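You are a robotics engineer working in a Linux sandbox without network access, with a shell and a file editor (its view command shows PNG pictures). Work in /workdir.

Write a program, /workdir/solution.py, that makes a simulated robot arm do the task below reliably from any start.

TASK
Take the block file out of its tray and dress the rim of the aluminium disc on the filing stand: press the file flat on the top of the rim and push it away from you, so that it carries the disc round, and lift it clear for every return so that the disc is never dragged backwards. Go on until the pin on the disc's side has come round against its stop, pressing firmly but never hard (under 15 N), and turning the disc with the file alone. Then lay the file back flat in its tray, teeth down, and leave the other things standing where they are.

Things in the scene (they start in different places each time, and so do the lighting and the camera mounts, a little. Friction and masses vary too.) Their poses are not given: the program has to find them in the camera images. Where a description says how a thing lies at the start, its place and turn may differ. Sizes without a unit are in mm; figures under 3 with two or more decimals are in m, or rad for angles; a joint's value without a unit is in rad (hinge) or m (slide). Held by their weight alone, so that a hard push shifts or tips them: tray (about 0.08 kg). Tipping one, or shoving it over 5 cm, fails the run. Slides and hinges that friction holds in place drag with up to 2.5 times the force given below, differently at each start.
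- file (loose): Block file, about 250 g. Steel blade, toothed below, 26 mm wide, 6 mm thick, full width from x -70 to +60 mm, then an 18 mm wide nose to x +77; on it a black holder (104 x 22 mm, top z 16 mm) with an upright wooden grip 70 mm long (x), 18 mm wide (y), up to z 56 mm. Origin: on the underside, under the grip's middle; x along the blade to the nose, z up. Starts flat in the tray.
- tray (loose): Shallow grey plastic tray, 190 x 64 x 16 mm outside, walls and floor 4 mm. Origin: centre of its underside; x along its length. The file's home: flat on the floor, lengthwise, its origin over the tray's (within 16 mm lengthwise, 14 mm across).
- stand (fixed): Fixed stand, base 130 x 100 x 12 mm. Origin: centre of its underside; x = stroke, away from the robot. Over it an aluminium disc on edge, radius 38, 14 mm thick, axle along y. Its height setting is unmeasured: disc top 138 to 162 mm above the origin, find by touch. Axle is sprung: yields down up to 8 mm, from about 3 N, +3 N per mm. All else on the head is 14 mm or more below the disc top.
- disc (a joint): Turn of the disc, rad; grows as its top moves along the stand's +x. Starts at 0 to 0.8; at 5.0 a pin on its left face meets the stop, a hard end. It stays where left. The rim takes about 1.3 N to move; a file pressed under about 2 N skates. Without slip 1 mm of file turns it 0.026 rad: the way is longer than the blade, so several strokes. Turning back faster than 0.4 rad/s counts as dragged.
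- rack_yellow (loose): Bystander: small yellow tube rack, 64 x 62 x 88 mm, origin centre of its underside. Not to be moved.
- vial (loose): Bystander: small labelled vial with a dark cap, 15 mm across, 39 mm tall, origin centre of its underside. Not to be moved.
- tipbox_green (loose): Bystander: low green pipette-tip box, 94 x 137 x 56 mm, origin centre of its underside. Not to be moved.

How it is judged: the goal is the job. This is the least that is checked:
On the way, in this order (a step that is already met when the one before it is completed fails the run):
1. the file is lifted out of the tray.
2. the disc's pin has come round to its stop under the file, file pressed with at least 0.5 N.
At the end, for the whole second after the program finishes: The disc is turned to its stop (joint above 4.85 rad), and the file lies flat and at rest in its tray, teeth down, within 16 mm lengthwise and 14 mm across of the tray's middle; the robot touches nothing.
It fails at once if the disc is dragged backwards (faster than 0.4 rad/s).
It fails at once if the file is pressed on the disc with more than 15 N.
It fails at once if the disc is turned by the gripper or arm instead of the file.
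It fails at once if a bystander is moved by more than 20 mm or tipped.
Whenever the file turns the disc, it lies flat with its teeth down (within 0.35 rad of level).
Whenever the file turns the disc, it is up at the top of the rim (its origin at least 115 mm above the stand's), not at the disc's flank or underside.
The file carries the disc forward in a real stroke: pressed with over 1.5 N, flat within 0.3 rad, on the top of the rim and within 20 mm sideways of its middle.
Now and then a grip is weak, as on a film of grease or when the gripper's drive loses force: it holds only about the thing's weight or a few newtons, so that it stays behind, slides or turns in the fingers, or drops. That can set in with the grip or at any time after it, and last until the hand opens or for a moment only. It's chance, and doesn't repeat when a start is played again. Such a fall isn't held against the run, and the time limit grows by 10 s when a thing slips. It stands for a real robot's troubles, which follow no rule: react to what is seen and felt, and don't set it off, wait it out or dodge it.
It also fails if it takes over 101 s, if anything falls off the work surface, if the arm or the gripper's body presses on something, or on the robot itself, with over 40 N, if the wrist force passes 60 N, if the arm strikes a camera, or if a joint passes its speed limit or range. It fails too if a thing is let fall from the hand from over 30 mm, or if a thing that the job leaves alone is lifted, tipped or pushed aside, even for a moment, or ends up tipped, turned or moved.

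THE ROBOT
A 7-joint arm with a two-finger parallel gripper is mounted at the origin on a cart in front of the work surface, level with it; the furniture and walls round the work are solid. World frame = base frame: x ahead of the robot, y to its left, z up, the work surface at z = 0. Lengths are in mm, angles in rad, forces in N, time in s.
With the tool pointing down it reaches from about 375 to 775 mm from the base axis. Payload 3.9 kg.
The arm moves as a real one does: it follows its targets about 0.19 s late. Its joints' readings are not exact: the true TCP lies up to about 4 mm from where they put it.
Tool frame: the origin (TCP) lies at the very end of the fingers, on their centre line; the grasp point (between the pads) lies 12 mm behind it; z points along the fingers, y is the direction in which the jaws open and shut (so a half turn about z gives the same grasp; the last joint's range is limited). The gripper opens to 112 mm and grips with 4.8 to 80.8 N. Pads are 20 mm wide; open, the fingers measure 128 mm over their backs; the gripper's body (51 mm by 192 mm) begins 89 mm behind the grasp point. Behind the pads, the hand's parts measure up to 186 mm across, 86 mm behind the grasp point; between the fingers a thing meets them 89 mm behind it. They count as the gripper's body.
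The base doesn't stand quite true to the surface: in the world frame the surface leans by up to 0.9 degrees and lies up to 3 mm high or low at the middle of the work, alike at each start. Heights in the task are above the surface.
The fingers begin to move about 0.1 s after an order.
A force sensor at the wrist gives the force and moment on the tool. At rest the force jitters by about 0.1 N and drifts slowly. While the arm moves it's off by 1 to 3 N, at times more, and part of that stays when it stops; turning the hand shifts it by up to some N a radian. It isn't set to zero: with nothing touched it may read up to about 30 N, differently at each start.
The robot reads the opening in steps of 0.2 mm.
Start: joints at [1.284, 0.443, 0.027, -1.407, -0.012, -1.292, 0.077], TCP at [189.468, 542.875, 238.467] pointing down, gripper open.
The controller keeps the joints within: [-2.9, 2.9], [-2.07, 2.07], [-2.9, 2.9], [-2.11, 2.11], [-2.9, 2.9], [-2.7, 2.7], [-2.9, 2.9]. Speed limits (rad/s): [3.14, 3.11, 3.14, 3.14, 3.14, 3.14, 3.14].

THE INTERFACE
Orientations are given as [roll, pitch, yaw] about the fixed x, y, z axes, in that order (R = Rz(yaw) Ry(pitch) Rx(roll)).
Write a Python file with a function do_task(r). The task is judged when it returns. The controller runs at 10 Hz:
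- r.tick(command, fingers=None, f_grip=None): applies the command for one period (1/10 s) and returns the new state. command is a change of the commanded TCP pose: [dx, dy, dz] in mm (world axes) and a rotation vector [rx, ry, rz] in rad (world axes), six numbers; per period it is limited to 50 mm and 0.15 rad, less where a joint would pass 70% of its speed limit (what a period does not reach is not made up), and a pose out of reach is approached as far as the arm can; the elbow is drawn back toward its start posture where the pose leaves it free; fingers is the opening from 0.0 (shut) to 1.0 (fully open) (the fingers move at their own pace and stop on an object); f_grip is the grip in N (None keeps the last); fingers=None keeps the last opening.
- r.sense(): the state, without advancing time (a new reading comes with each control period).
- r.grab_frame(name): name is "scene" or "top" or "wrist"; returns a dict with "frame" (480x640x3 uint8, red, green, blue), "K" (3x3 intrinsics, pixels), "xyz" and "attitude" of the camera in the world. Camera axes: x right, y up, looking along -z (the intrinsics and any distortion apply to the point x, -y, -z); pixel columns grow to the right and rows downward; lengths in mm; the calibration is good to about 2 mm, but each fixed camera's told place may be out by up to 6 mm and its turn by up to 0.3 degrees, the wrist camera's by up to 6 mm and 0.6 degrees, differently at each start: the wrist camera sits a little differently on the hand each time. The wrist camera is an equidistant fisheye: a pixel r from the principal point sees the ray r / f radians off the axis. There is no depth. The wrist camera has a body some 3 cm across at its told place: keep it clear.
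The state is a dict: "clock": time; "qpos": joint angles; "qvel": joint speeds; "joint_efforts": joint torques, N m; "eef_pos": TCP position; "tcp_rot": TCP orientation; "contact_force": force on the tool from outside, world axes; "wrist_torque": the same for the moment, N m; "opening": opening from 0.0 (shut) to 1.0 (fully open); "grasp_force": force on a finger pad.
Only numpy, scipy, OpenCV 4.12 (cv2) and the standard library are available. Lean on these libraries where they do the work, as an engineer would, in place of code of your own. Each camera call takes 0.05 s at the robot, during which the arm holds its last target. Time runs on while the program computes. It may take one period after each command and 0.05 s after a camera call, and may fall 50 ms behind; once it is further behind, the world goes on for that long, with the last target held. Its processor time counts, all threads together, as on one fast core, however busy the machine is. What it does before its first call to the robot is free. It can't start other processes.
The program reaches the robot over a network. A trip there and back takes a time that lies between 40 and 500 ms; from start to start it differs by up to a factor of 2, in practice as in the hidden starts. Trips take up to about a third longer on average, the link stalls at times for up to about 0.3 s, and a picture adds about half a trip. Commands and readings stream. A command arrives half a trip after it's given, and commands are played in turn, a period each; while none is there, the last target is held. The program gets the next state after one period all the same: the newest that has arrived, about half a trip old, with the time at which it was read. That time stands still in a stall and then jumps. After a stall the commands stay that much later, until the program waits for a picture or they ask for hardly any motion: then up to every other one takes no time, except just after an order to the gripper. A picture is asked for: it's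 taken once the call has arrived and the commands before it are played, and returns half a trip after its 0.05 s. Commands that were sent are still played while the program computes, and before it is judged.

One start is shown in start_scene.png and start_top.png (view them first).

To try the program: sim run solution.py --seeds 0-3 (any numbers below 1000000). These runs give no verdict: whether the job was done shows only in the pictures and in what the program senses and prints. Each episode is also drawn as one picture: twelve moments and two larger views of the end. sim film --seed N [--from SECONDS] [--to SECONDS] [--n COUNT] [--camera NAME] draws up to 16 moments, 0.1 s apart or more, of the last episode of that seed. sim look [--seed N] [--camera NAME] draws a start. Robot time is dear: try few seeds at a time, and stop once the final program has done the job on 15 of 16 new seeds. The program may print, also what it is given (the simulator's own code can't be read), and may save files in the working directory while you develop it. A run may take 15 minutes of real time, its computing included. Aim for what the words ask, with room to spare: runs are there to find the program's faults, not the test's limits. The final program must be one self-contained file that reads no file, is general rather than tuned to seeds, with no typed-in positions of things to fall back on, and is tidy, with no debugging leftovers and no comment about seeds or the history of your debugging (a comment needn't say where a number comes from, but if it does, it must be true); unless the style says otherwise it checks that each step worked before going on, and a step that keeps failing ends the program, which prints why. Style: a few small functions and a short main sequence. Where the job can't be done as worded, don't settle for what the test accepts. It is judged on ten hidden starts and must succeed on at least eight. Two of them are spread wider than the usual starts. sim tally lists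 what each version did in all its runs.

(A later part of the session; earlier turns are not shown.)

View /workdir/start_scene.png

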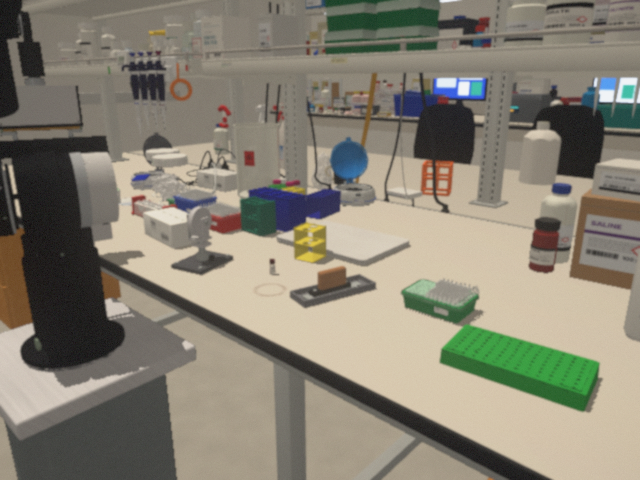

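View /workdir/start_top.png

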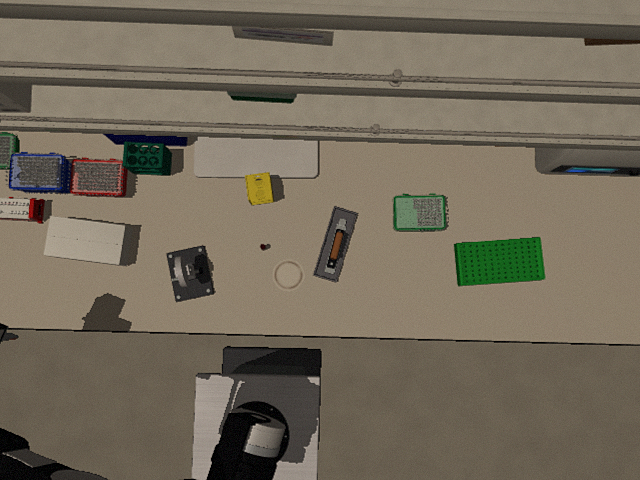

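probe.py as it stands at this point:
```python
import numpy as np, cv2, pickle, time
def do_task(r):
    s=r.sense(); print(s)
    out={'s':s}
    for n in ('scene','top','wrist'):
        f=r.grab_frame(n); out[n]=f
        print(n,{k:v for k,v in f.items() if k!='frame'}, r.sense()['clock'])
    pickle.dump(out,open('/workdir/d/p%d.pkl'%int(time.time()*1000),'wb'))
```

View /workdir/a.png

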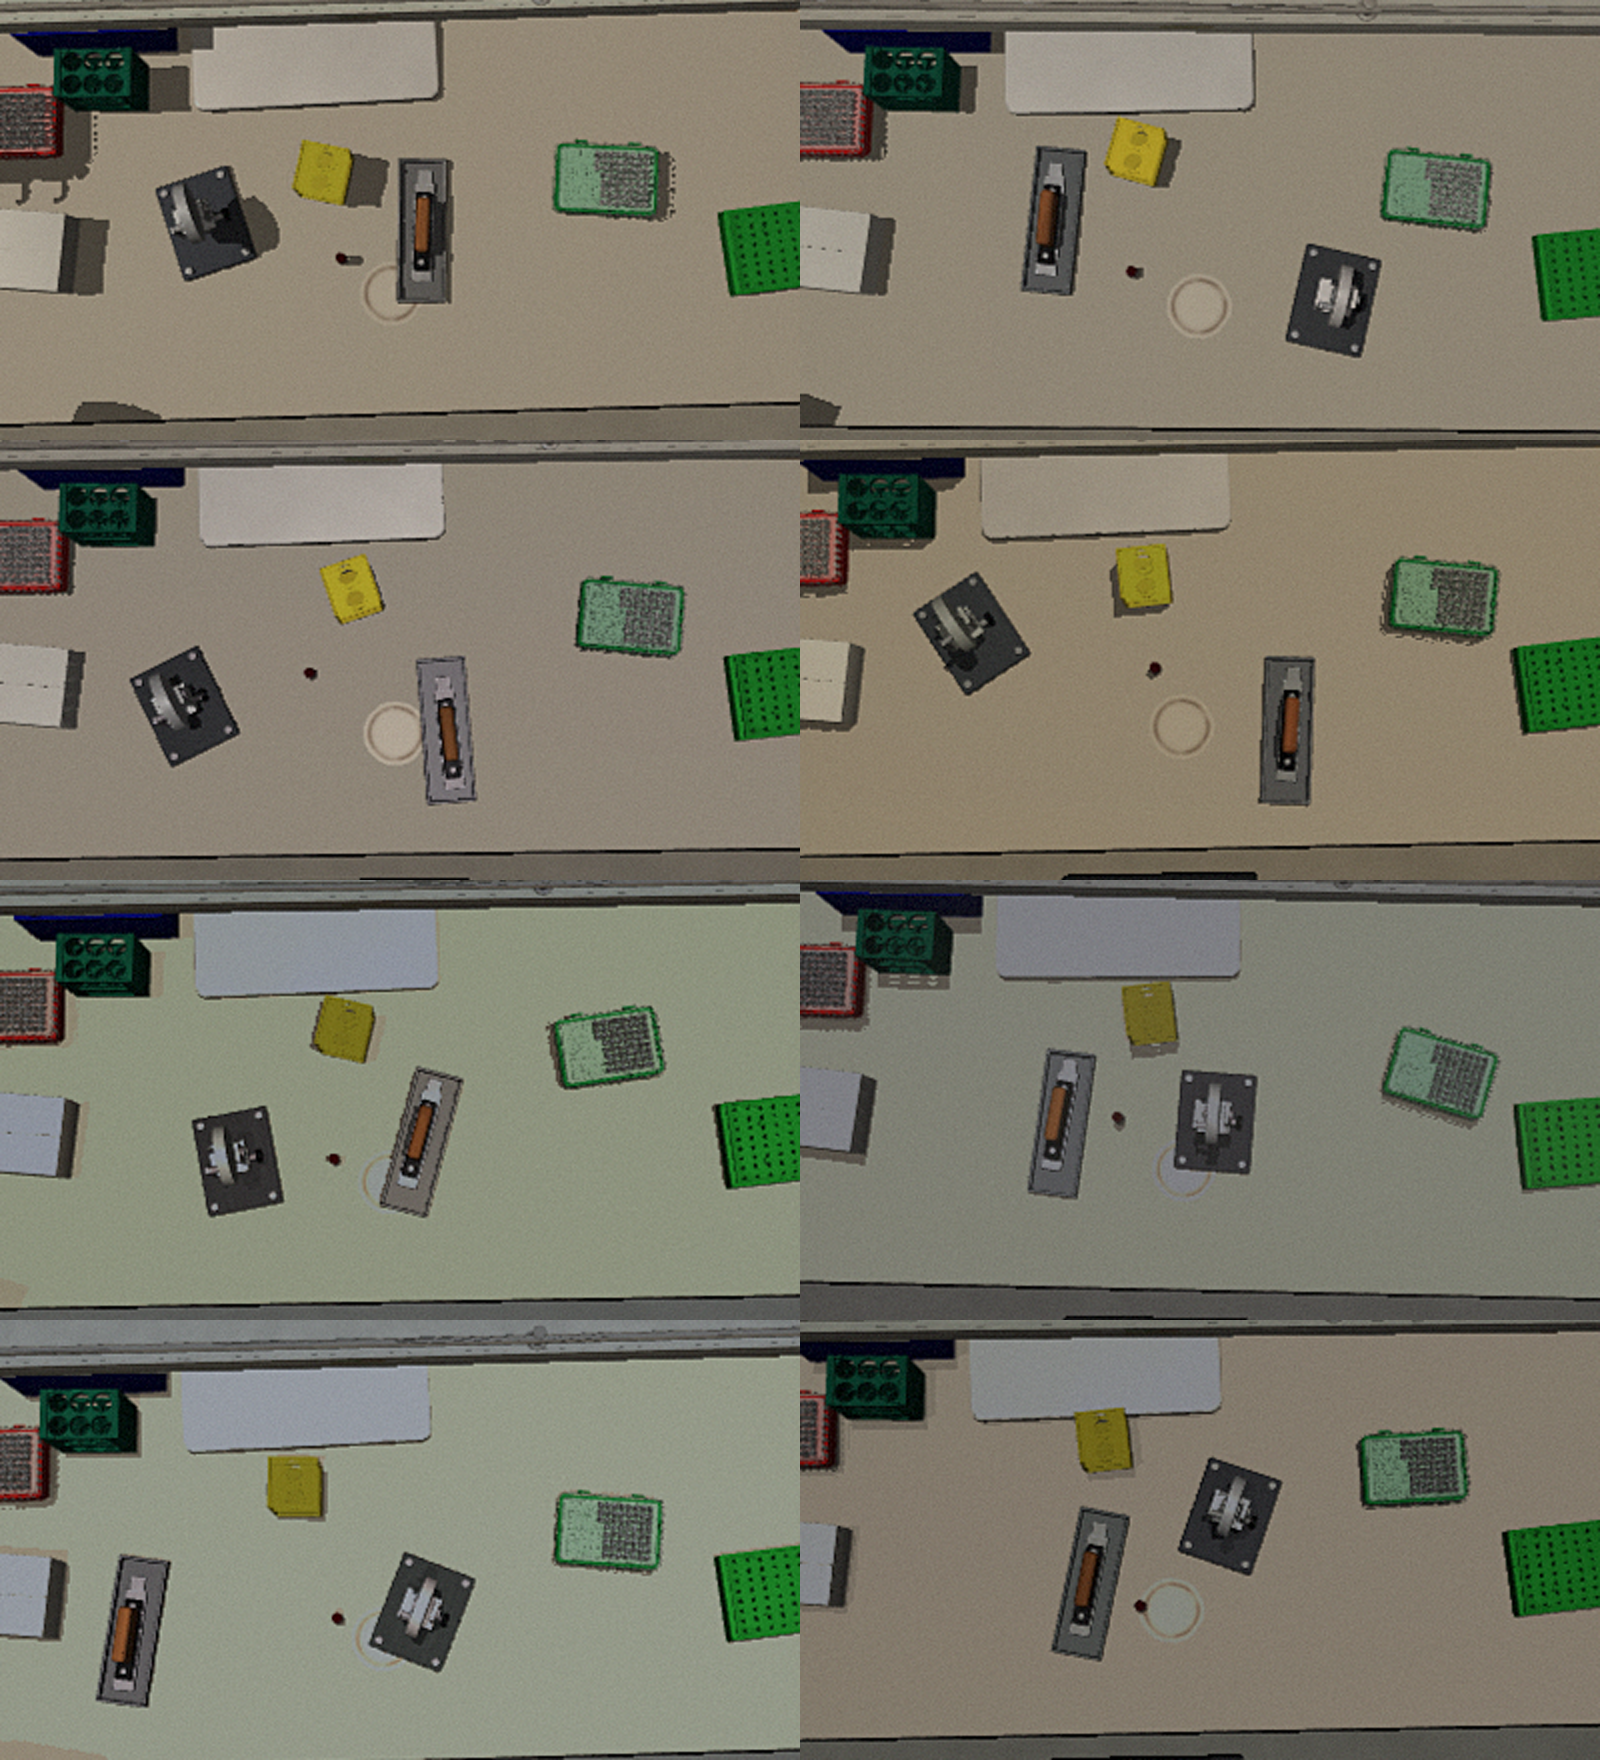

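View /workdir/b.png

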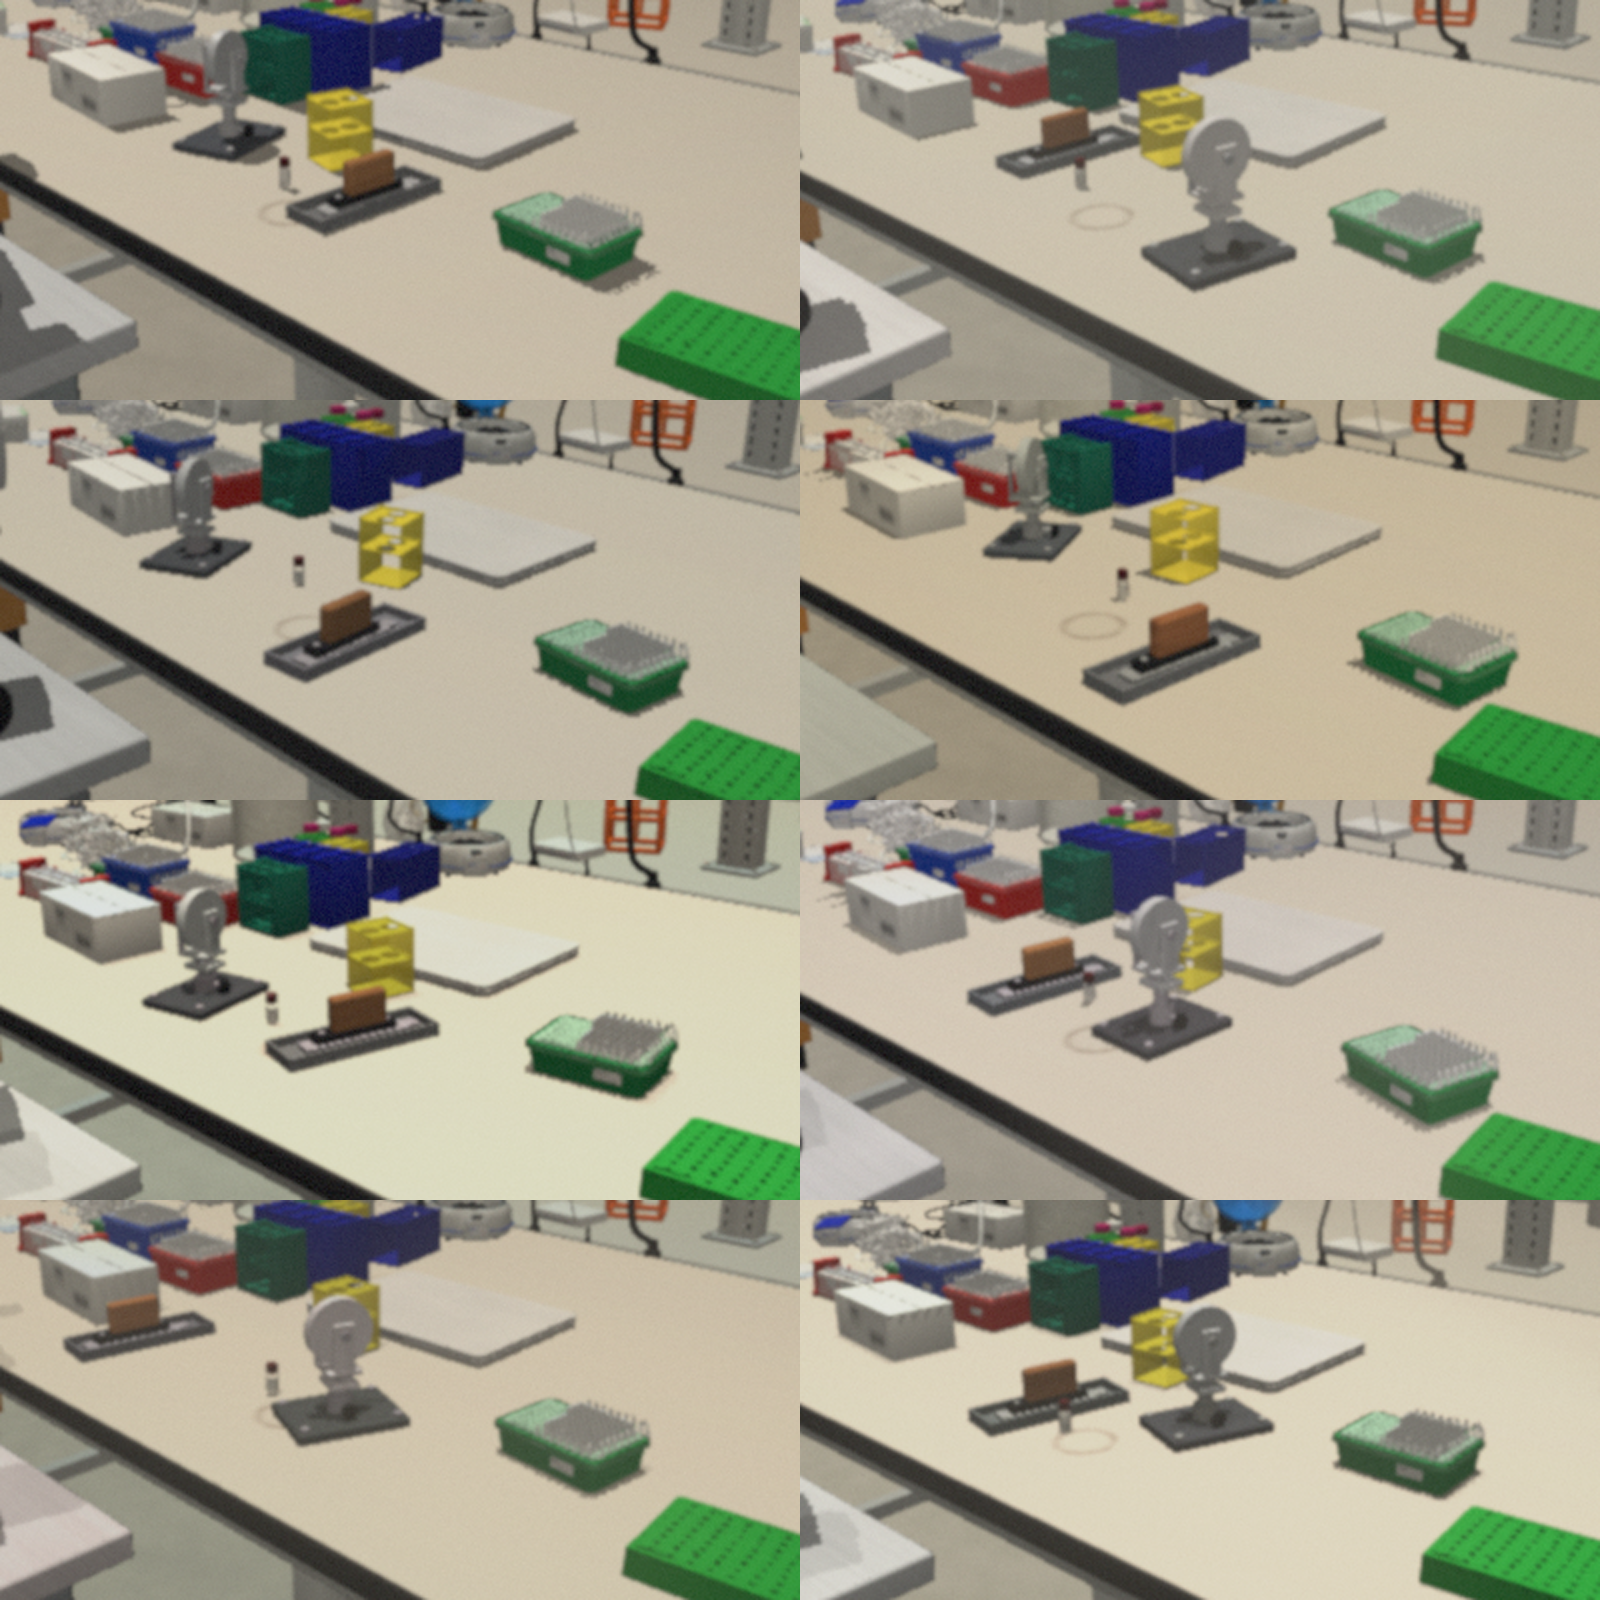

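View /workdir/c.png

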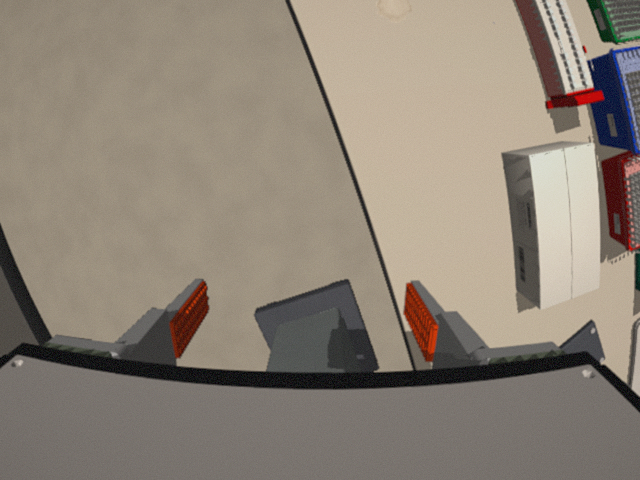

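```bash
cd /workdir; cat > v2.py <<'E'
import pickle,glob,cv2,numpy as np
from scipy.spatial.transform import Rotation as Ro
P=[pickle.load(open(f,'rb')) for f in sorted(glob.glob('d/p*.pkl'))]
def gp(f,u,v,z):
    K=f['K'];d=Ro.from_euler('xyz',f['attitude']).apply([(u-K[0,2])/K[0,0],-(v-K[1,2])/K[0,0],-1])
    return f['xyz']+d*(z-f['xyz'][2])/d[2]
p=P[0]
cv2.imwrite('a.png',np.hstack([p['scene']['frame'],p['top']['frame']])[...,::-1])
for z in (0,450,500,800,900): print(z,gp(p['top'],320,137,z))
print(gp(p['scene'],490,203,0),gp(p['top'],320,335,0))
S=[((205,222),(424,228)),((1335-800,300),(1052-800,220)),((185,705-440),(447,730-440)),((972-800,632-440),(1288-800,730-440)),((238,1160-880),(422,1140-880)),((1215-800,1120-880),(1062-800,1122-880)),((422,1610-1320),(133,1630-1320)),((1230-800,1515-1320),(1090-800,1583-1320))]
for p,s in zip(P,S): print([gp(p['top'],100+a/2,130+b/2,12).round() for a,b in s])
s=p['s'];R=Ro.from_euler('xyz',s['tcp_rot']);print(R.inv().apply(p['wrist']['xyz']-s['eef_pos']),(R.inv()*Ro.from_euler('xyz',p['wrist']['attitude'])).as_matrix())
E
python3 v2.py
```

View /workdir/a.png

```text
0 [ 789.89366744 -143.60516814    0.        ]
450 [ 665.08491955 -137.61848124  450.        ]
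500 [ 651.2172809  -136.95329381  500.        ]
800 [ 568.01144897 -132.96216921  800.        ]
900 [ 540.27617166 -131.63179435  900.        ]
[1392.19790518 -130.61218975    0.        ] [ 260.01790314 -127.90725219    0.        ]
[array([515., 175.,  12.]), array([ 499., -114.,   12.])]
[array([ 420., -246.,   12.]), array([523., 121.,  12.])]
[array([448., 197.,  12.]), array([ 411., -145.,   12.])]
[array([531., 206.,  12.]), array([ 397., -200.,   12.])]
[array([440., 127.,  12.]), array([ 461., -115.,   12.])]
[array([ 475., -114.,   12.]), array([468.,  87.,  12.])]
[array([ 437., -120.,   12.]), array([424., 251.,  12.])]
[array([ 534., -148.,   12.]), array([448.,  33.,  12.])]
[  79.2087727     8.22657634 -192.27605487] [[-5.90711789e-04  9.66268511e-01  2.57536049e-01]
 [ 9.99999819e-01  6.01200860e-04  3.80149597e-05]
 [-1.18098236e-04  2.57536025e-01 -9.66268690e-01]]
```

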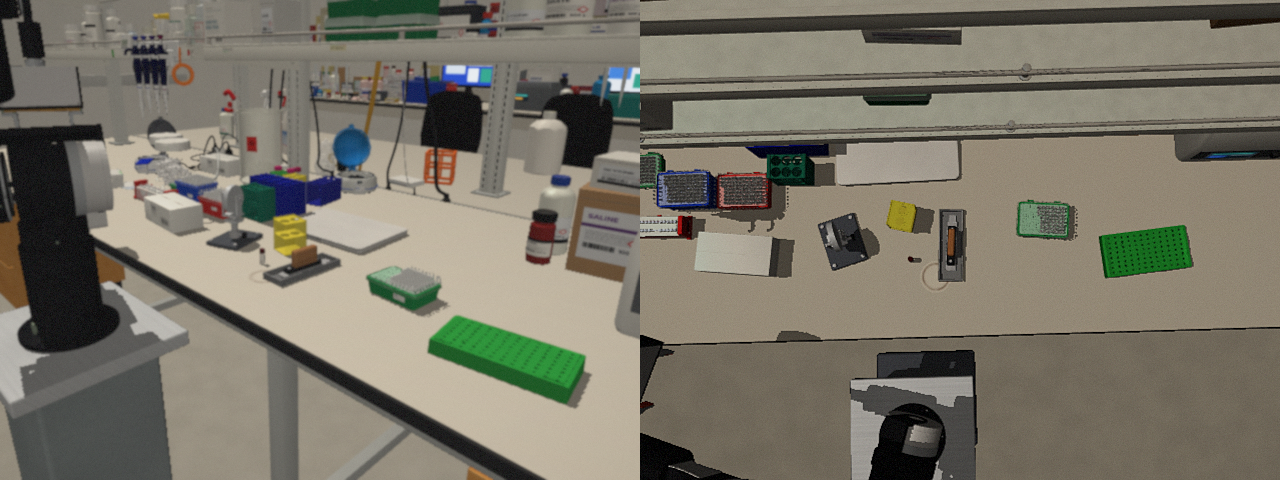

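```bash
cd /workdir; cat > v3.py <<'E'
import pickle,glob,cv2,numpy as np,time
from scipy.spatial.transform import Rotation as Ro
P=[pickle.load(open(f,'rb')) for f in sorted(glob.glob('d/p*.pkl'))]
T=[]
for p in P:
    im=p['top']['frame'].astype(np.float32)
    med=np.median(im[200:320,150:500].reshape(-1,3),0)
    n=im/med
    w=(n[...,0]-n[...,2])/(n.sum(2)/3+.05); g=(n[...,1]-n[...,2])/(n[...,0]-n[...,2]+1e-6)
    m=(w>.45)&(g>.12)&(g<.55)&(n[...,0]>.4)
    k,l,st,c=cv2.connectedComponentsWithStats(m.astype(np.uint8))
    print(med,[(st[i,4],c[i].round().tolist(),n[l==i].mean(0).round(2).tolist()) for i in range(1,k) if st[i,4]>40])
    T.append(np.clip(n*150,0,255).astype(np.uint8)[130:350,100:500,::-1])
cv2.imwrite('a.png',np.vstack([np.hstack(T[i:i+2]) for i in range(0,8,2)]))
E
python3 v3.py
```

```text
[147. 137. 118.] [(np.int32(167), [311.0, 242.0], [0.7400000095367432, 0.4699999988079071, 0.2800000011920929])]
[142. 133. 116.] [(np.int32(171), [222.0, 238.0], [0.7099999785423279, 0.44999998807907104, 0.28999999165534973])]
[140. 131. 118.] [(np.int32(159), [324.0, 277.0], [0.6800000071525574, 0.4300000071525574, 0.25999999046325684])]
[142. 129. 107.] [(np.int32(165), [345.0, 272.0], [0.7300000190734863, 0.4399999976158142, 0.2800000011920929])]
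[140. 146. 125.] [(np.int32(161), [310.0, 256.0], [0.7300000190734863, 0.4000000059604645, 0.23000000417232513])]
[125. 126. 115.] [(np.int32(167), [227.0, 246.0], [0.8299999833106995, 0.5299999713897705, 0.3700000047683716])]
[147. 153. 136.] [(np.int32(179), [160.0, 287.0], [0.8199999928474426, 0.4699999988079071, 0.2800000011920929])]
[130. 121. 107.] [(np.int32(165), [242.0, 259.0], [0.6100000143051147, 0.3700000047683716, 0.20999999344348907])]
```

```bash
cd /workdir; cat > base.py <<'E'
import numpy as np, cv2, pickle, time
from scipy.spatial.transform import Rotation as Rot
def down(yaw): return Rot.from_euler('xyz',[np.pi,0,yaw])
def along(yaw): return np.array([np.cos(yaw),np.sin(yaw),0])
def gp(f,uv,z):
    K=f['K'];uv=np.atleast_2d(uv)
    d=Rot.from_euler('xyz',f['attitude']).apply(np.c_[(uv[:,0]-K[0,2])/K[0,0],-(uv[:,1]-K[1,2])/K[0,0],-np.ones(len(uv))])
    return f['xyz']+d*((z-f['xyz'][2])/d[:,2:])
def outward(yaw,p):
    return yaw if along(yaw)[:2]@p[:2]>0 else (yaw+2*np.pi)%(2*np.pi)-np.pi
def coarse(f):
    im=f['frame'].astype(np.float32)
    n=im/np.median(im[200:320,150:500].reshape(-1,3),0)
    w=(n[...,0]-n[...,2])/(n.sum(2)/3+.05); g=(n[...,1]-n[...,2])/(n[...,0]-n[...,2]+1e-6)
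    m=(w>.45)&(g>.12)&(g<.55)&(n[...,0]>.4)
    k,l,st,c=cv2.connectedComponentsWithStats(m.astype(np.uint8))
    i=1+np.argmax(st[1:,4]); pts=gp(f,np.argwhere(l==i)[:,::-1],50)
    fp=pts.mean(0); v=np.linalg.svd(pts-fp,full_matrices=False)[2][0]; fy=outward(np.arctan2(v[1],v[0]),fp)
    m=cv2.morphologyEx((n.max(2)<.55).astype(np.uint8),cv2.MORPH_CLOSE,np.ones((3,3)))
    best=[]
    for c in cv2.findContours(m,cv2.RETR_EXTERNAL,cv2.CHAIN_APPROX_SIMPLE)[0]:
        pts=gp(f,c[:,0],12)[:,:2].astype(np.float32)
        (x,y),(a,b),t=cv2.minAreaRect(pts)
        if a<b: a,b,t=b,a,t+90
        if 330<np.hypot(x,y)<780: best.append((abs(a-130)+abs(b-100),x,y,np.radians(t)))
    e,x,y,t=min(best); sp=np.array([x,y,0]); t=(t+np.pi)%(2*np.pi)-np.pi
    fp[2]=0
    return fp,fy,sp,outward(t,sp),e
class Arm:
    def __init__(s,r):
        s.r=r; s.s=r.sense(); s.p=np.array(s.s['eef_pos']); s.R=Rot.from_euler('xyz',s.s['tcp_rot']); s.log=[]; s.tag=''
    def step(s,p=None,R=None,**k):
        p=s.p if p is None else p; R=s.R if R is None else R
        s.s=s.r.tick(np.r_[p-s.p,(R*s.R.inv()).as_rotvec()],**k); s.p,s.R=np.array(p),R
        s.log.append(dict(s.s,cmd=s.p,tag=s.tag)); return s.s
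    def move(s,p,yaw=None,v=250,**k):
        R=s.R if yaw is None else down(yaw); p0,R0=s.p,s.R; w=(R*R0.inv()).as_rotvec(); d=np.linalg.norm(p-p0)
        n=int(np.ceil(10*max(1.5*d/v,1.5*np.linalg.norm(w)/1.0,np.sqrt(6*d/800),.1)))
        for t in np.arange(1,n+1)/n:
            u=t*t*(3-2*t); s.step(p0+u*(p-p0),Rot.from_rotvec(u*w)*R0,**k)
    def wait(s,n,**k):
        for _ in range(n): s.step(**k)
E
cat > probe.py <<'E'
exec(open('/workdir/base.py').read())
def do_task(r):
    a=Arm(r); F={}
    def snap(n,c='wrist'):
        a.wait(5); F[n]=dict(r.grab_frame(c),s=r.sense())
    F['top']=r.grab_frame('top'); F['w0']=dict(r.grab_frame('wrist'),s=r.sense())
    fp,fy,sp,sy,e=coarse(F['top']); print(fp,fy,sp,sy,e)
    Z=np.array([0,0,1.])
    a.move(sp-70*along(sy)+230*Z,sy); snap('s1')
    a.move(sp-40*along(sy)+195*Z,sy); snap('s2')
    a.move(sp-40*along(sy)+195*Z+50*along(sy+np.pi/2),sy); snap('s3')
    a.move(a.p+30*Z)
    a.move(fp-60*along(fy)+220*Z,fy); a.move(fp-60*along(fy)+120*Z,fy);snap('f1')
    a.move(fp-20*along(fy)+75*Z,fy);snap('f2')
    a.wait(10,fingers=.5); snap('f3')
    a.wait(10,fingers=0.16); snap('f4')
    pickle.dump((F,a.log,(fp,fy,sp,sy)),open('/workdir/d/q%d.pkl'%int(fp[1]),'wb'))
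E
python3 -c "
from base import *
import glob
for f in sorted(glob.glob('d/p*.pkl')): print(coarse(pickle.load(open(f,'rb'))['top']))
"
```

```text
(array([ 499.86380593, -110.29507626,    0.        ]), np.float64(-0.06578995904789764), array([ 549.55010986, -368.28930664,    0.        ]), np.float64(-1.6197975587459732), 31.830726623535156)
(array([523.19484436, 125.80190076,   0.        ]), np.float64(-0.07287803710962493), array([ 420.65893555, -243.52851868,    0.        ]), np.float64(-0.2210567515464632), 0.550933837890625)
(array([ 405.05435497, -146.09085995,    0.        ]), np.float64(0.12336677284224917), array([447.52862549, 198.35122681,   0.        ]), np.float64(0.45434300513467907), 3.093414306640625)
(array([ 403.18818081, -201.18688473,    0.        ]), np.float64(-0.0862617670234247), array([529.58361816, 208.05657959,   0.        ]), np.float64(0.575921768377031), 2.911468505859375)
(array([ 469.40223859, -111.23522574,    0.        ]), np.float64(-0.2900676080660958), array([439.40856934, 128.08857727,   0.        ]), np.float64(0.1782425088608317), 0.7463607788085938)
(array([476.10860188,  92.33571651,   0.        ]), np.float64(-0.14914192343198351), array([ 473.71875   , -113.55119324,    0.        ]), np.float64(-0.0541552476087066), 1.0763092041015625)
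(array([417.55522873, 257.59278427,   0.        ]), np.float64(-0.1427989604567923), array([ 435.91177368, -118.80397034,    0.        ]), np.float64(-0.3987272799841719), 1.65045166015625)
(array([451.4507912 ,  36.51145711,   0.        ]), np.float64(-0.19604980401882344), array([ 532.83728027, -146.18899536,    0.        ]), np.float64(-0.33775939999093474), 1.2513046264648438)
```

```bash
cd /workdir; python3 - <<'E'
s=open('base.py').read()
a=s.index("    m=cv2.morphologyEx");b=s.index("    fp[2]=0")
s=s[:a]+'''    xs,ys=np.arange(230,820,2.5),np.arange(-520,520,2.5); X,Y=np.meshgrid(xs,ys,indexing='ij')
    c=Rot.from_euler('xyz',f['attitude']).inv().apply(np.c_[X.ravel(),Y.ravel(),np.full(X.size,12)]-f['xyz']);K=f['K']
    uv=(np.c_[c[:,0],-c[:,1]]/-c[:,2:]*K[0,0]+K[:2,2]).reshape(*X.shape,2).astype(np.float32)
    o=cv2.remap(np.clip(n.max(2),.3,.8),uv,None,cv2.INTER_LINEAR)
    g=np.arange(-40,41)*2.5; U,V=np.meshgrid(g,g,indexing='ij'); best=[]
    for t in np.arange(-1.55,1.6,.05):
        x=abs(U*np.cos(t)+V*np.sin(t));y=abs(V*np.cos(t)-U*np.sin(t)); d=np.maximum(x-65,y-50)
        i=(d<-1)&(d>-16); ou=(d>1)&(d<10)
        T=ou/ou.sum()-i/i.sum()
        sc=cv2.filter2D(o,-1,T); k=np.unravel_index(sc.argmax(),sc.shape); best.append((sc[k],xs[k[0]],ys[k[1]],t))
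    e,x,y,t=max(best); sp=np.array([x,y,0])
'''+s[b:]
open('base.py','w').write(s)
E
time python3 -c "
from base import *
import glob
for f in sorted(glob.glob('d/p*.pkl')): print(coarse(pickle.load(open(f,'rb'))['top'])[2:])
"
```

```text
(array([515. , 172.5,   0. ]), np.float64(0.3000000000000016), np.float32(0.26578143))
(array([ 420. , -242.5,    0. ]), np.float64(-0.19999999999999885), np.float32(0.34962383))
(array([447.5, 197.5,   0. ]), np.float64(0.45000000000000173), np.float32(0.3639378))
(array([530. , 207.5,   0. ]), np.float64(0.5500000000000018), np.float32(0.34043357))
(array([440. , 127.5,   0. ]), np.float64(0.2000000000000015), np.float32(0.38750607))
(array([ 475. , -112.5,    0. ]), np.float64(-0.04999999999999871), np.float32(0.3118313))
(array([ 435., -120.,    0.]), np.float64(-0.399999999999999), np.float32(0.3816614))
(array([ 532.5, -147.5,    0. ]), np.float64(-0.349999999999999), np.float32(0.36245072))

real	0m6.160s
user	0m8.091s
sys	0m0.102s
```

```bash
cd /workdir; sim run probe.py --seeds 0-1; cat > v4.py <<'E'
import pickle,glob,cv2,numpy as np,sys
for j,f in enumerate(sorted(glob.glob('d/q*.pkl'))):
    F=pickle.load(open(f,'rb'))[0]
    T=[F[k]['frame'][...,::-1] for k in ('s1','s2','s3','f1','f2','f4')]
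    cv2.imwrite('ab'[j]+'.png',np.vstack([np.hstack(T[:3]),np.hstack(T[3:])]))
E
python3 v4.py
```

View /workdir/a.png

View /workdir/b.png

```text
seed 0: ran (19.08 s, 0.33 s of it while the program computed)
  peaks (forces smoothed over 0.04 s; joint_speed as a share of its limit): {'wrist_N': 1.11, 'joint_speed': 0.21}
  printed:
    [523.62842516 125.67657978   0.        ] -0.08361029759097605 [ 420.  -242.5    0. ] -0.19999999999999885 0.34938836
seed 1: ran (18.02 s, 0.36 s of it while the program computed)
  peaks (forces smoothed over 0.04 s; joint_speed as a share of its limit): {'wrist_N': 1.03, 'joint_speed': 0.13}
  printed:
    [ 403.34053105 -201.20573536    0.        ] -0.08976632015106922 [530.  207.5   0. ] 0.5500000000000018 0.3396998
seed 0 drawn, picture: /workdir/pics/film_10_0.png
seed 1 drawn, picture: /workdir/pics/film_10_1.png
2 run
```

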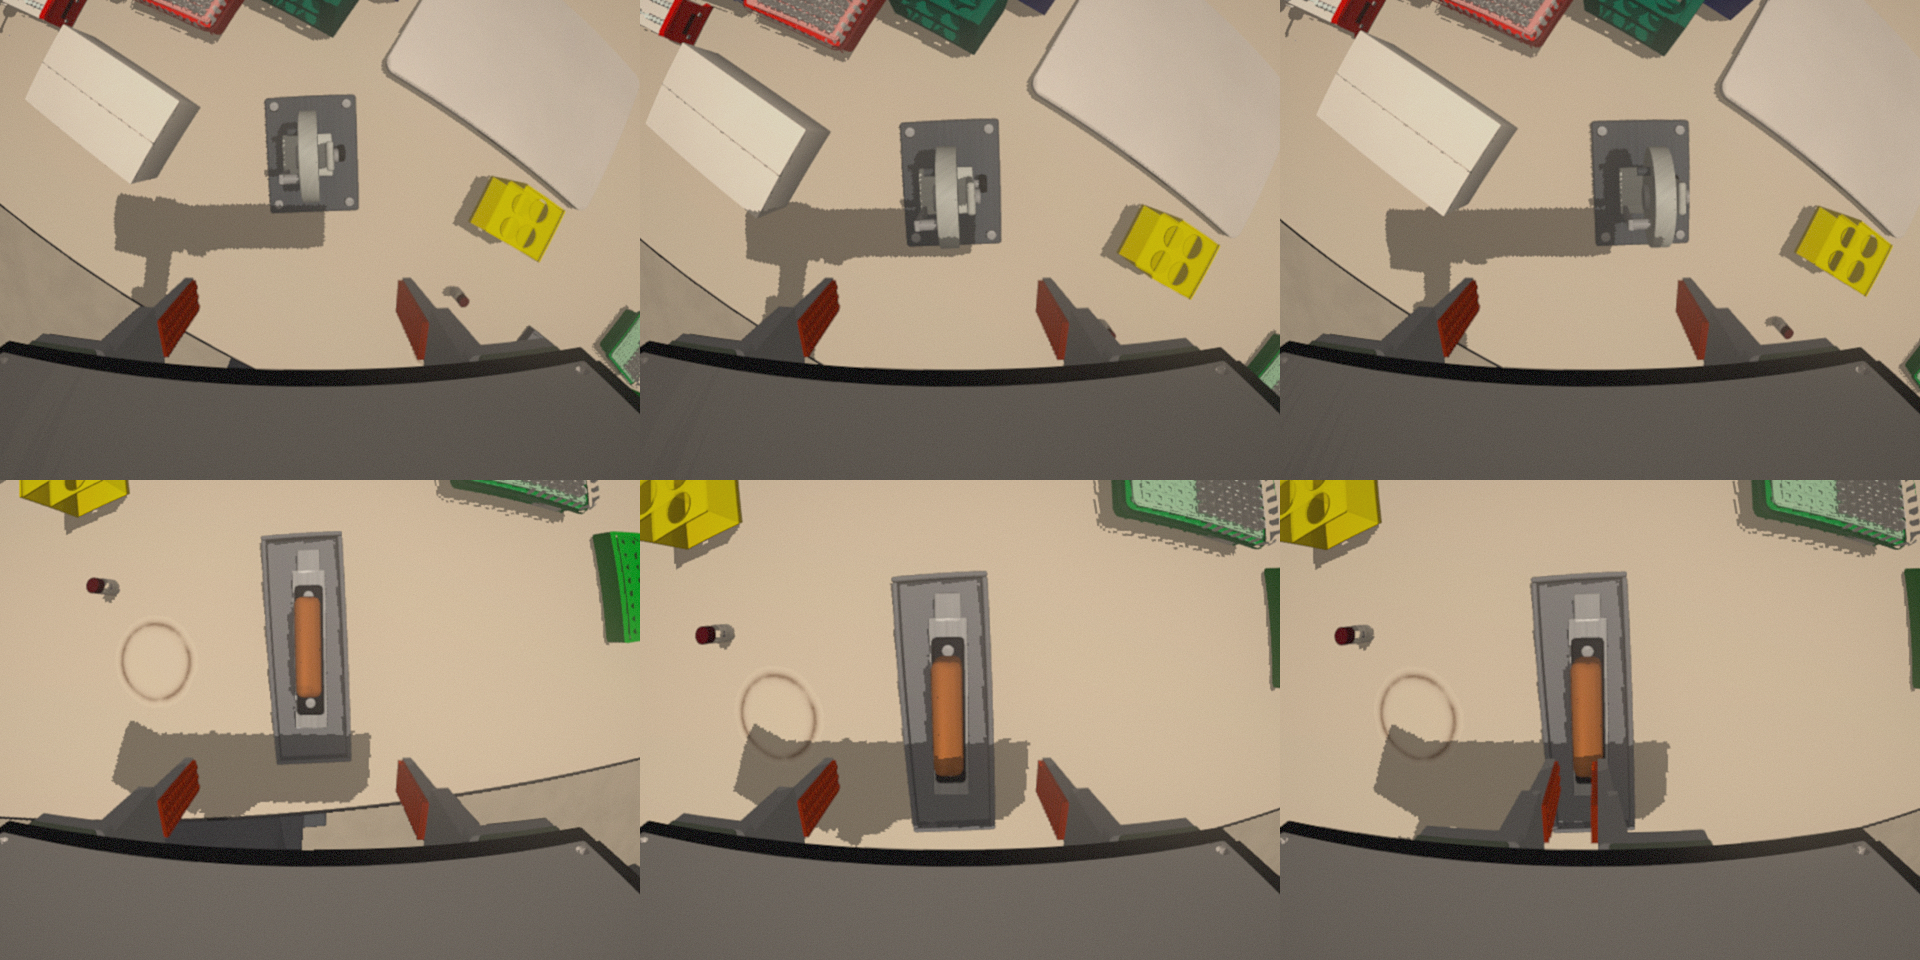

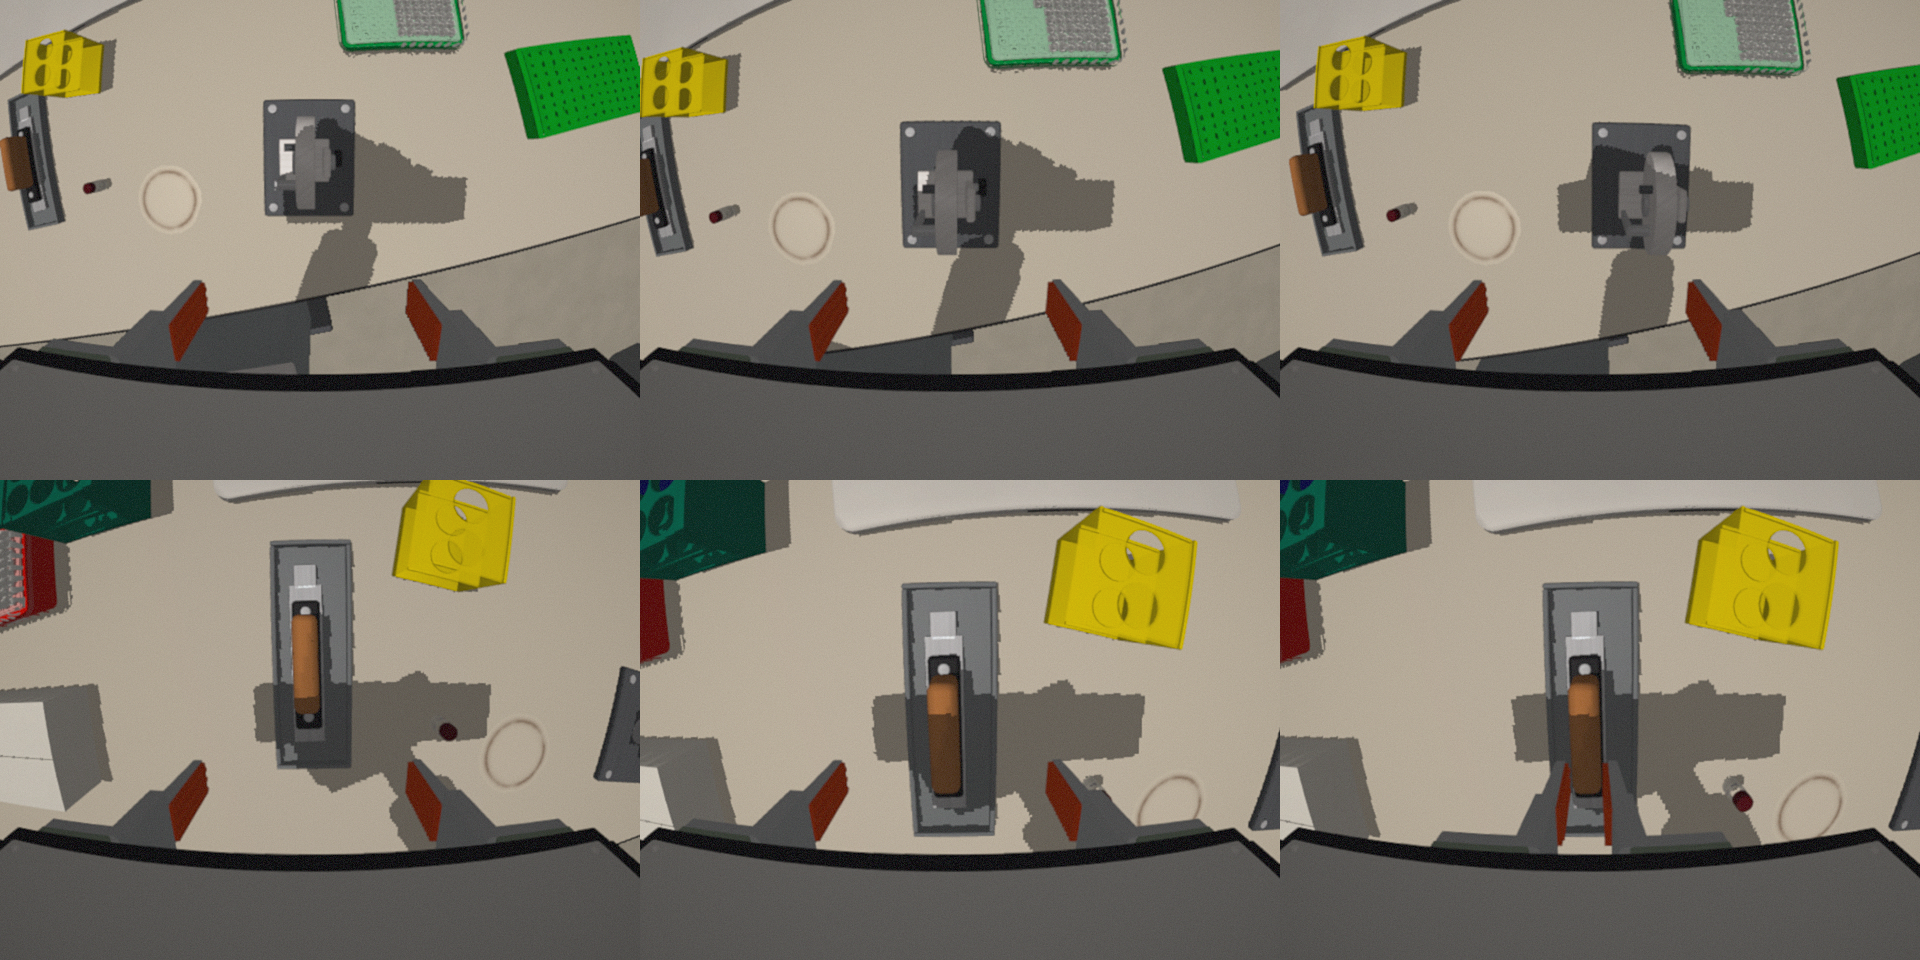

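```bash
cd /workdir; cat > v4.py <<'E'
import pickle,glob,cv2,numpy as np,sys
R=[]
def z(F,k,x,y,w=160,h=200,s=3): return cv2.resize(F[k]['frame'][y:y+h,x:x+w,::-1],None,fx=s,fy=s,interpolation=cv2.INTER_CUBIC)
for j,f in enumerate(sorted(glob.glob('d/q*.pkl'))):
    F=pickle.load(open(f,'rb'))[0]
    R.append(np.hstack([z(F,'s1',230,70),z(F,'s3',280,90),z(F,'f1',230,70),z(F,'f4',230,190)]))
    L=pickle.load(open(f,'rb'))[1]
    for l in L[::3]: print('%.2f'%l['clock'],l['cmd'].round(1),(l['eef_pos']-l['cmd']).round(1),l['contact_force'].round(1),round(l['opening'],3)) if j==0 else 0
cv2.imwrite('a.png',(255*(np.vstack(R)/255)**.75).astype(np.uint8))
E
python3 v4.py
```

View /workdir/a.png

```text
0.79 [190.3 541.2 237.8] [-1.   1.4  0. ] [ 0.9 -6.3 -2.9] 1.0
1.11 [204.9 522.  237.4] [-15.7  19.4  -0.3] [-0.2 -5.6 -3.2] 1.0
1.41 [233.2 484.5 236.6] [-27.4  36.4   0.9] [ 1.4 -5.9 -3. ] 1.0
1.71 [271.2 434.2 235.5] [-36.2  49.    1.8] [ 0.1 -6.6 -3.5] 1.0
2.01 [314.8 376.6 234.3] [-41.6  56.6   2. ] [ 0.7 -6.5 -3.4] 1.0
2.31 [359.7 317.2 233.1] [-43.1  58.7   2. ] [ 1.5 -6.4 -2.1] 1.0
2.61 [401.9 261.4 231.9] [-40.9  55.4   2. ] [ 0.2 -6.3 -1.6] 1.0
2.91 [437.1 214.8 230.9] [-36.3  45.1   3.7] [-0.2 -7.3 -3.2] 1.0
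3.21 [461.3 182.8 230.3] [-25.7  31.    3.4] [ 1.2 -7.2 -4.5] 1.0
3.51 [470.3 170.9 230. ] [-9.7 12.1  2.2] [-0.7 -6.5 -2.8] 1.0
3.81 [470.3 170.9 230. ] [-0.9  1.1  0.6] [-0.2 -6.5 -3.2] 1.0
4.33 [472.2 172.1 227.4] [-0.4  0.1  2.2] [-0.2 -6.4 -2.9] 1.0
4.63 [489.3 182.5 204.1] [-16.5  -9.5  24.9] [ 0.3 -6.8 -2.2] 1.0
4.92 [495.9 186.6 195. ] [-9.2 -4.9 11.1] [-0.2 -6.5 -3.7] 1.0
5.23 [495.9 186.6 195. ] [-0.7 -0.3  0.8] [ 0.1 -6.  -2.6] 1.0
5.75 [490.7 195.  195. ] [ 6.3 -7.7  0. ] [-0.1 -6.5 -2.7] 1.0
6.05 [474.9 220.8 195. ] [ 16.9 -27.3  -0.3] [ 0.6 -7.7 -2.3] 1.0
6.35 [469.8 229.2 195. ] [ 6.3 -9.3  0.7] [-0.7 -6.6 -3.4] 1.0
6.65 [469.8 229.2 195. ] [0.4 0.  0.7] [ 0.2 -6.6 -2.9] 1.0
7.17 [469.8 229.2 205.6] [-0.4  1.5 -9.8] [-0.2 -6.5 -3. ] 1.0
7.47 [469.8 229.2 225. ] [ -0.9  -0.2 -18.8] [-0.  -6.7 -2.2] 1.0
7.78 [465.4 214.6 224.8] [ 4.4 14.3 -0.8] [ 0.2 -6.6 -2.1] 1.0
8.07 [453.8 175.6 224.4] [10.5 39.6  1.8] [-1.2 -5.5 -2.5] 1.0
8.37 [437.1 119.  223.7] [17.5 57.   1.7] [-0.7 -6.2 -2.2] 1.0
8.68 [417.1  52.  222.9] [20.6 66.7  1.8] [-0.8 -6.6 -4. ] 1.0
8.97 [396.2 -18.6 222.1] [22.  70.7  1.8] [-1.2 -7.2 -3.2] 1.0
9.27 [376.3 -85.6 221.3] [21.5 69.7  1.7] [-0.8 -6.1 -3.3] 1.0
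9.57 [ 359.5 -142.2  220.6] [18.2 59.5  1.6] [-0.7 -5.9 -2.3] 1.0
9.88 [ 347.9 -181.3  220.2] [ 9.2 41.6  2.1] [-1.  -6.8 -2.3] 1.0
10.17 [ 343.6 -195.8  220. ] [ 3.  17.9  1.8] [-1.3 -6.3 -1.9] 1.0
10.47 [ 343.6 -195.8  194.1] [-1.1 -0.3 26. ] [-1.3 -6.4 -2.8] 1.0
10.78 [ 343.6 -195.8  145.9] [ 1.6 -0.4 48.6] [-1.9 -5.4 -2.5] 1.0
11.07 [ 343.6 -195.8  120. ] [ 1.5 -0.3 29. ] [-2.1 -6.2 -2. ] 1.0
11.38 [ 343.6 -195.8  120. ] [0.4 0.  3.1] [-0.6 -6.  -2.9] 1.0
11.90 [ 345.8 -196.   117.5] [-1.9  0.5  3.3] [-1.  -6.3 -2.8] 1.0
12.20 [ 367.7 -198.    92.7] [-21.7   2.9  22.8] [-1.3 -5.9 -2. ] 1.0
12.49 [ 383.4 -199.4   75. ] [-16.7   2.2  18.1] [-1.6 -6.3 -2.2] 1.0
12.80 [ 383.4 -199.4   75. ] [-1.7  0.5  1.6] [-1.  -6.4 -3.1] 1.0
13.31 [ 383.4 -199.4   75. ] [0.2 0.3 0.8] [-1.  -6.3 -2.7] 1.0
13.61 [ 383.4 -199.4   75. ] [0.2 0.4 0.7] [-0.9 -6.3 -2.8] 0.833
13.91 [ 383.4 -199.4   75. ] [0.3 0.4 0.6] [-0.9 -6.3 -2.7] 0.52
14.21 [ 383.4 -199.4   75. ] [0.4 0.5 0.6] [-1.1 -6.2 -2.7] 0.501
14.50 [ 383.4 -199.4   75. ] [0.4 0.5 0.5] [-1.2 -6.  -3. ] 0.499
15.02 [ 383.4 -199.4   75. ] [0.4 0.3 0.5] [-1.1 -6.5 -2.8] 0.499
15.32 [ 383.4 -199.4   75. ] [0.4 0.2 0.5] [-1.1 -6.3 -2.9] 0.334
15.62 [ 383.4 -199.4   75. ] [0.3 0.2 0.5] [-1.  -6.4 -3. ] 0.161
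15.93 [ 383.4 -199.4   75. ] [0.4 0.2 0.5] [-1.3 -6.2 -3. ] 0.161
16.23 [ 383.4 -199.4   75. ] [0.4 0.2 0.4] [-1.4 -6.3 -2.7] 0.161
```

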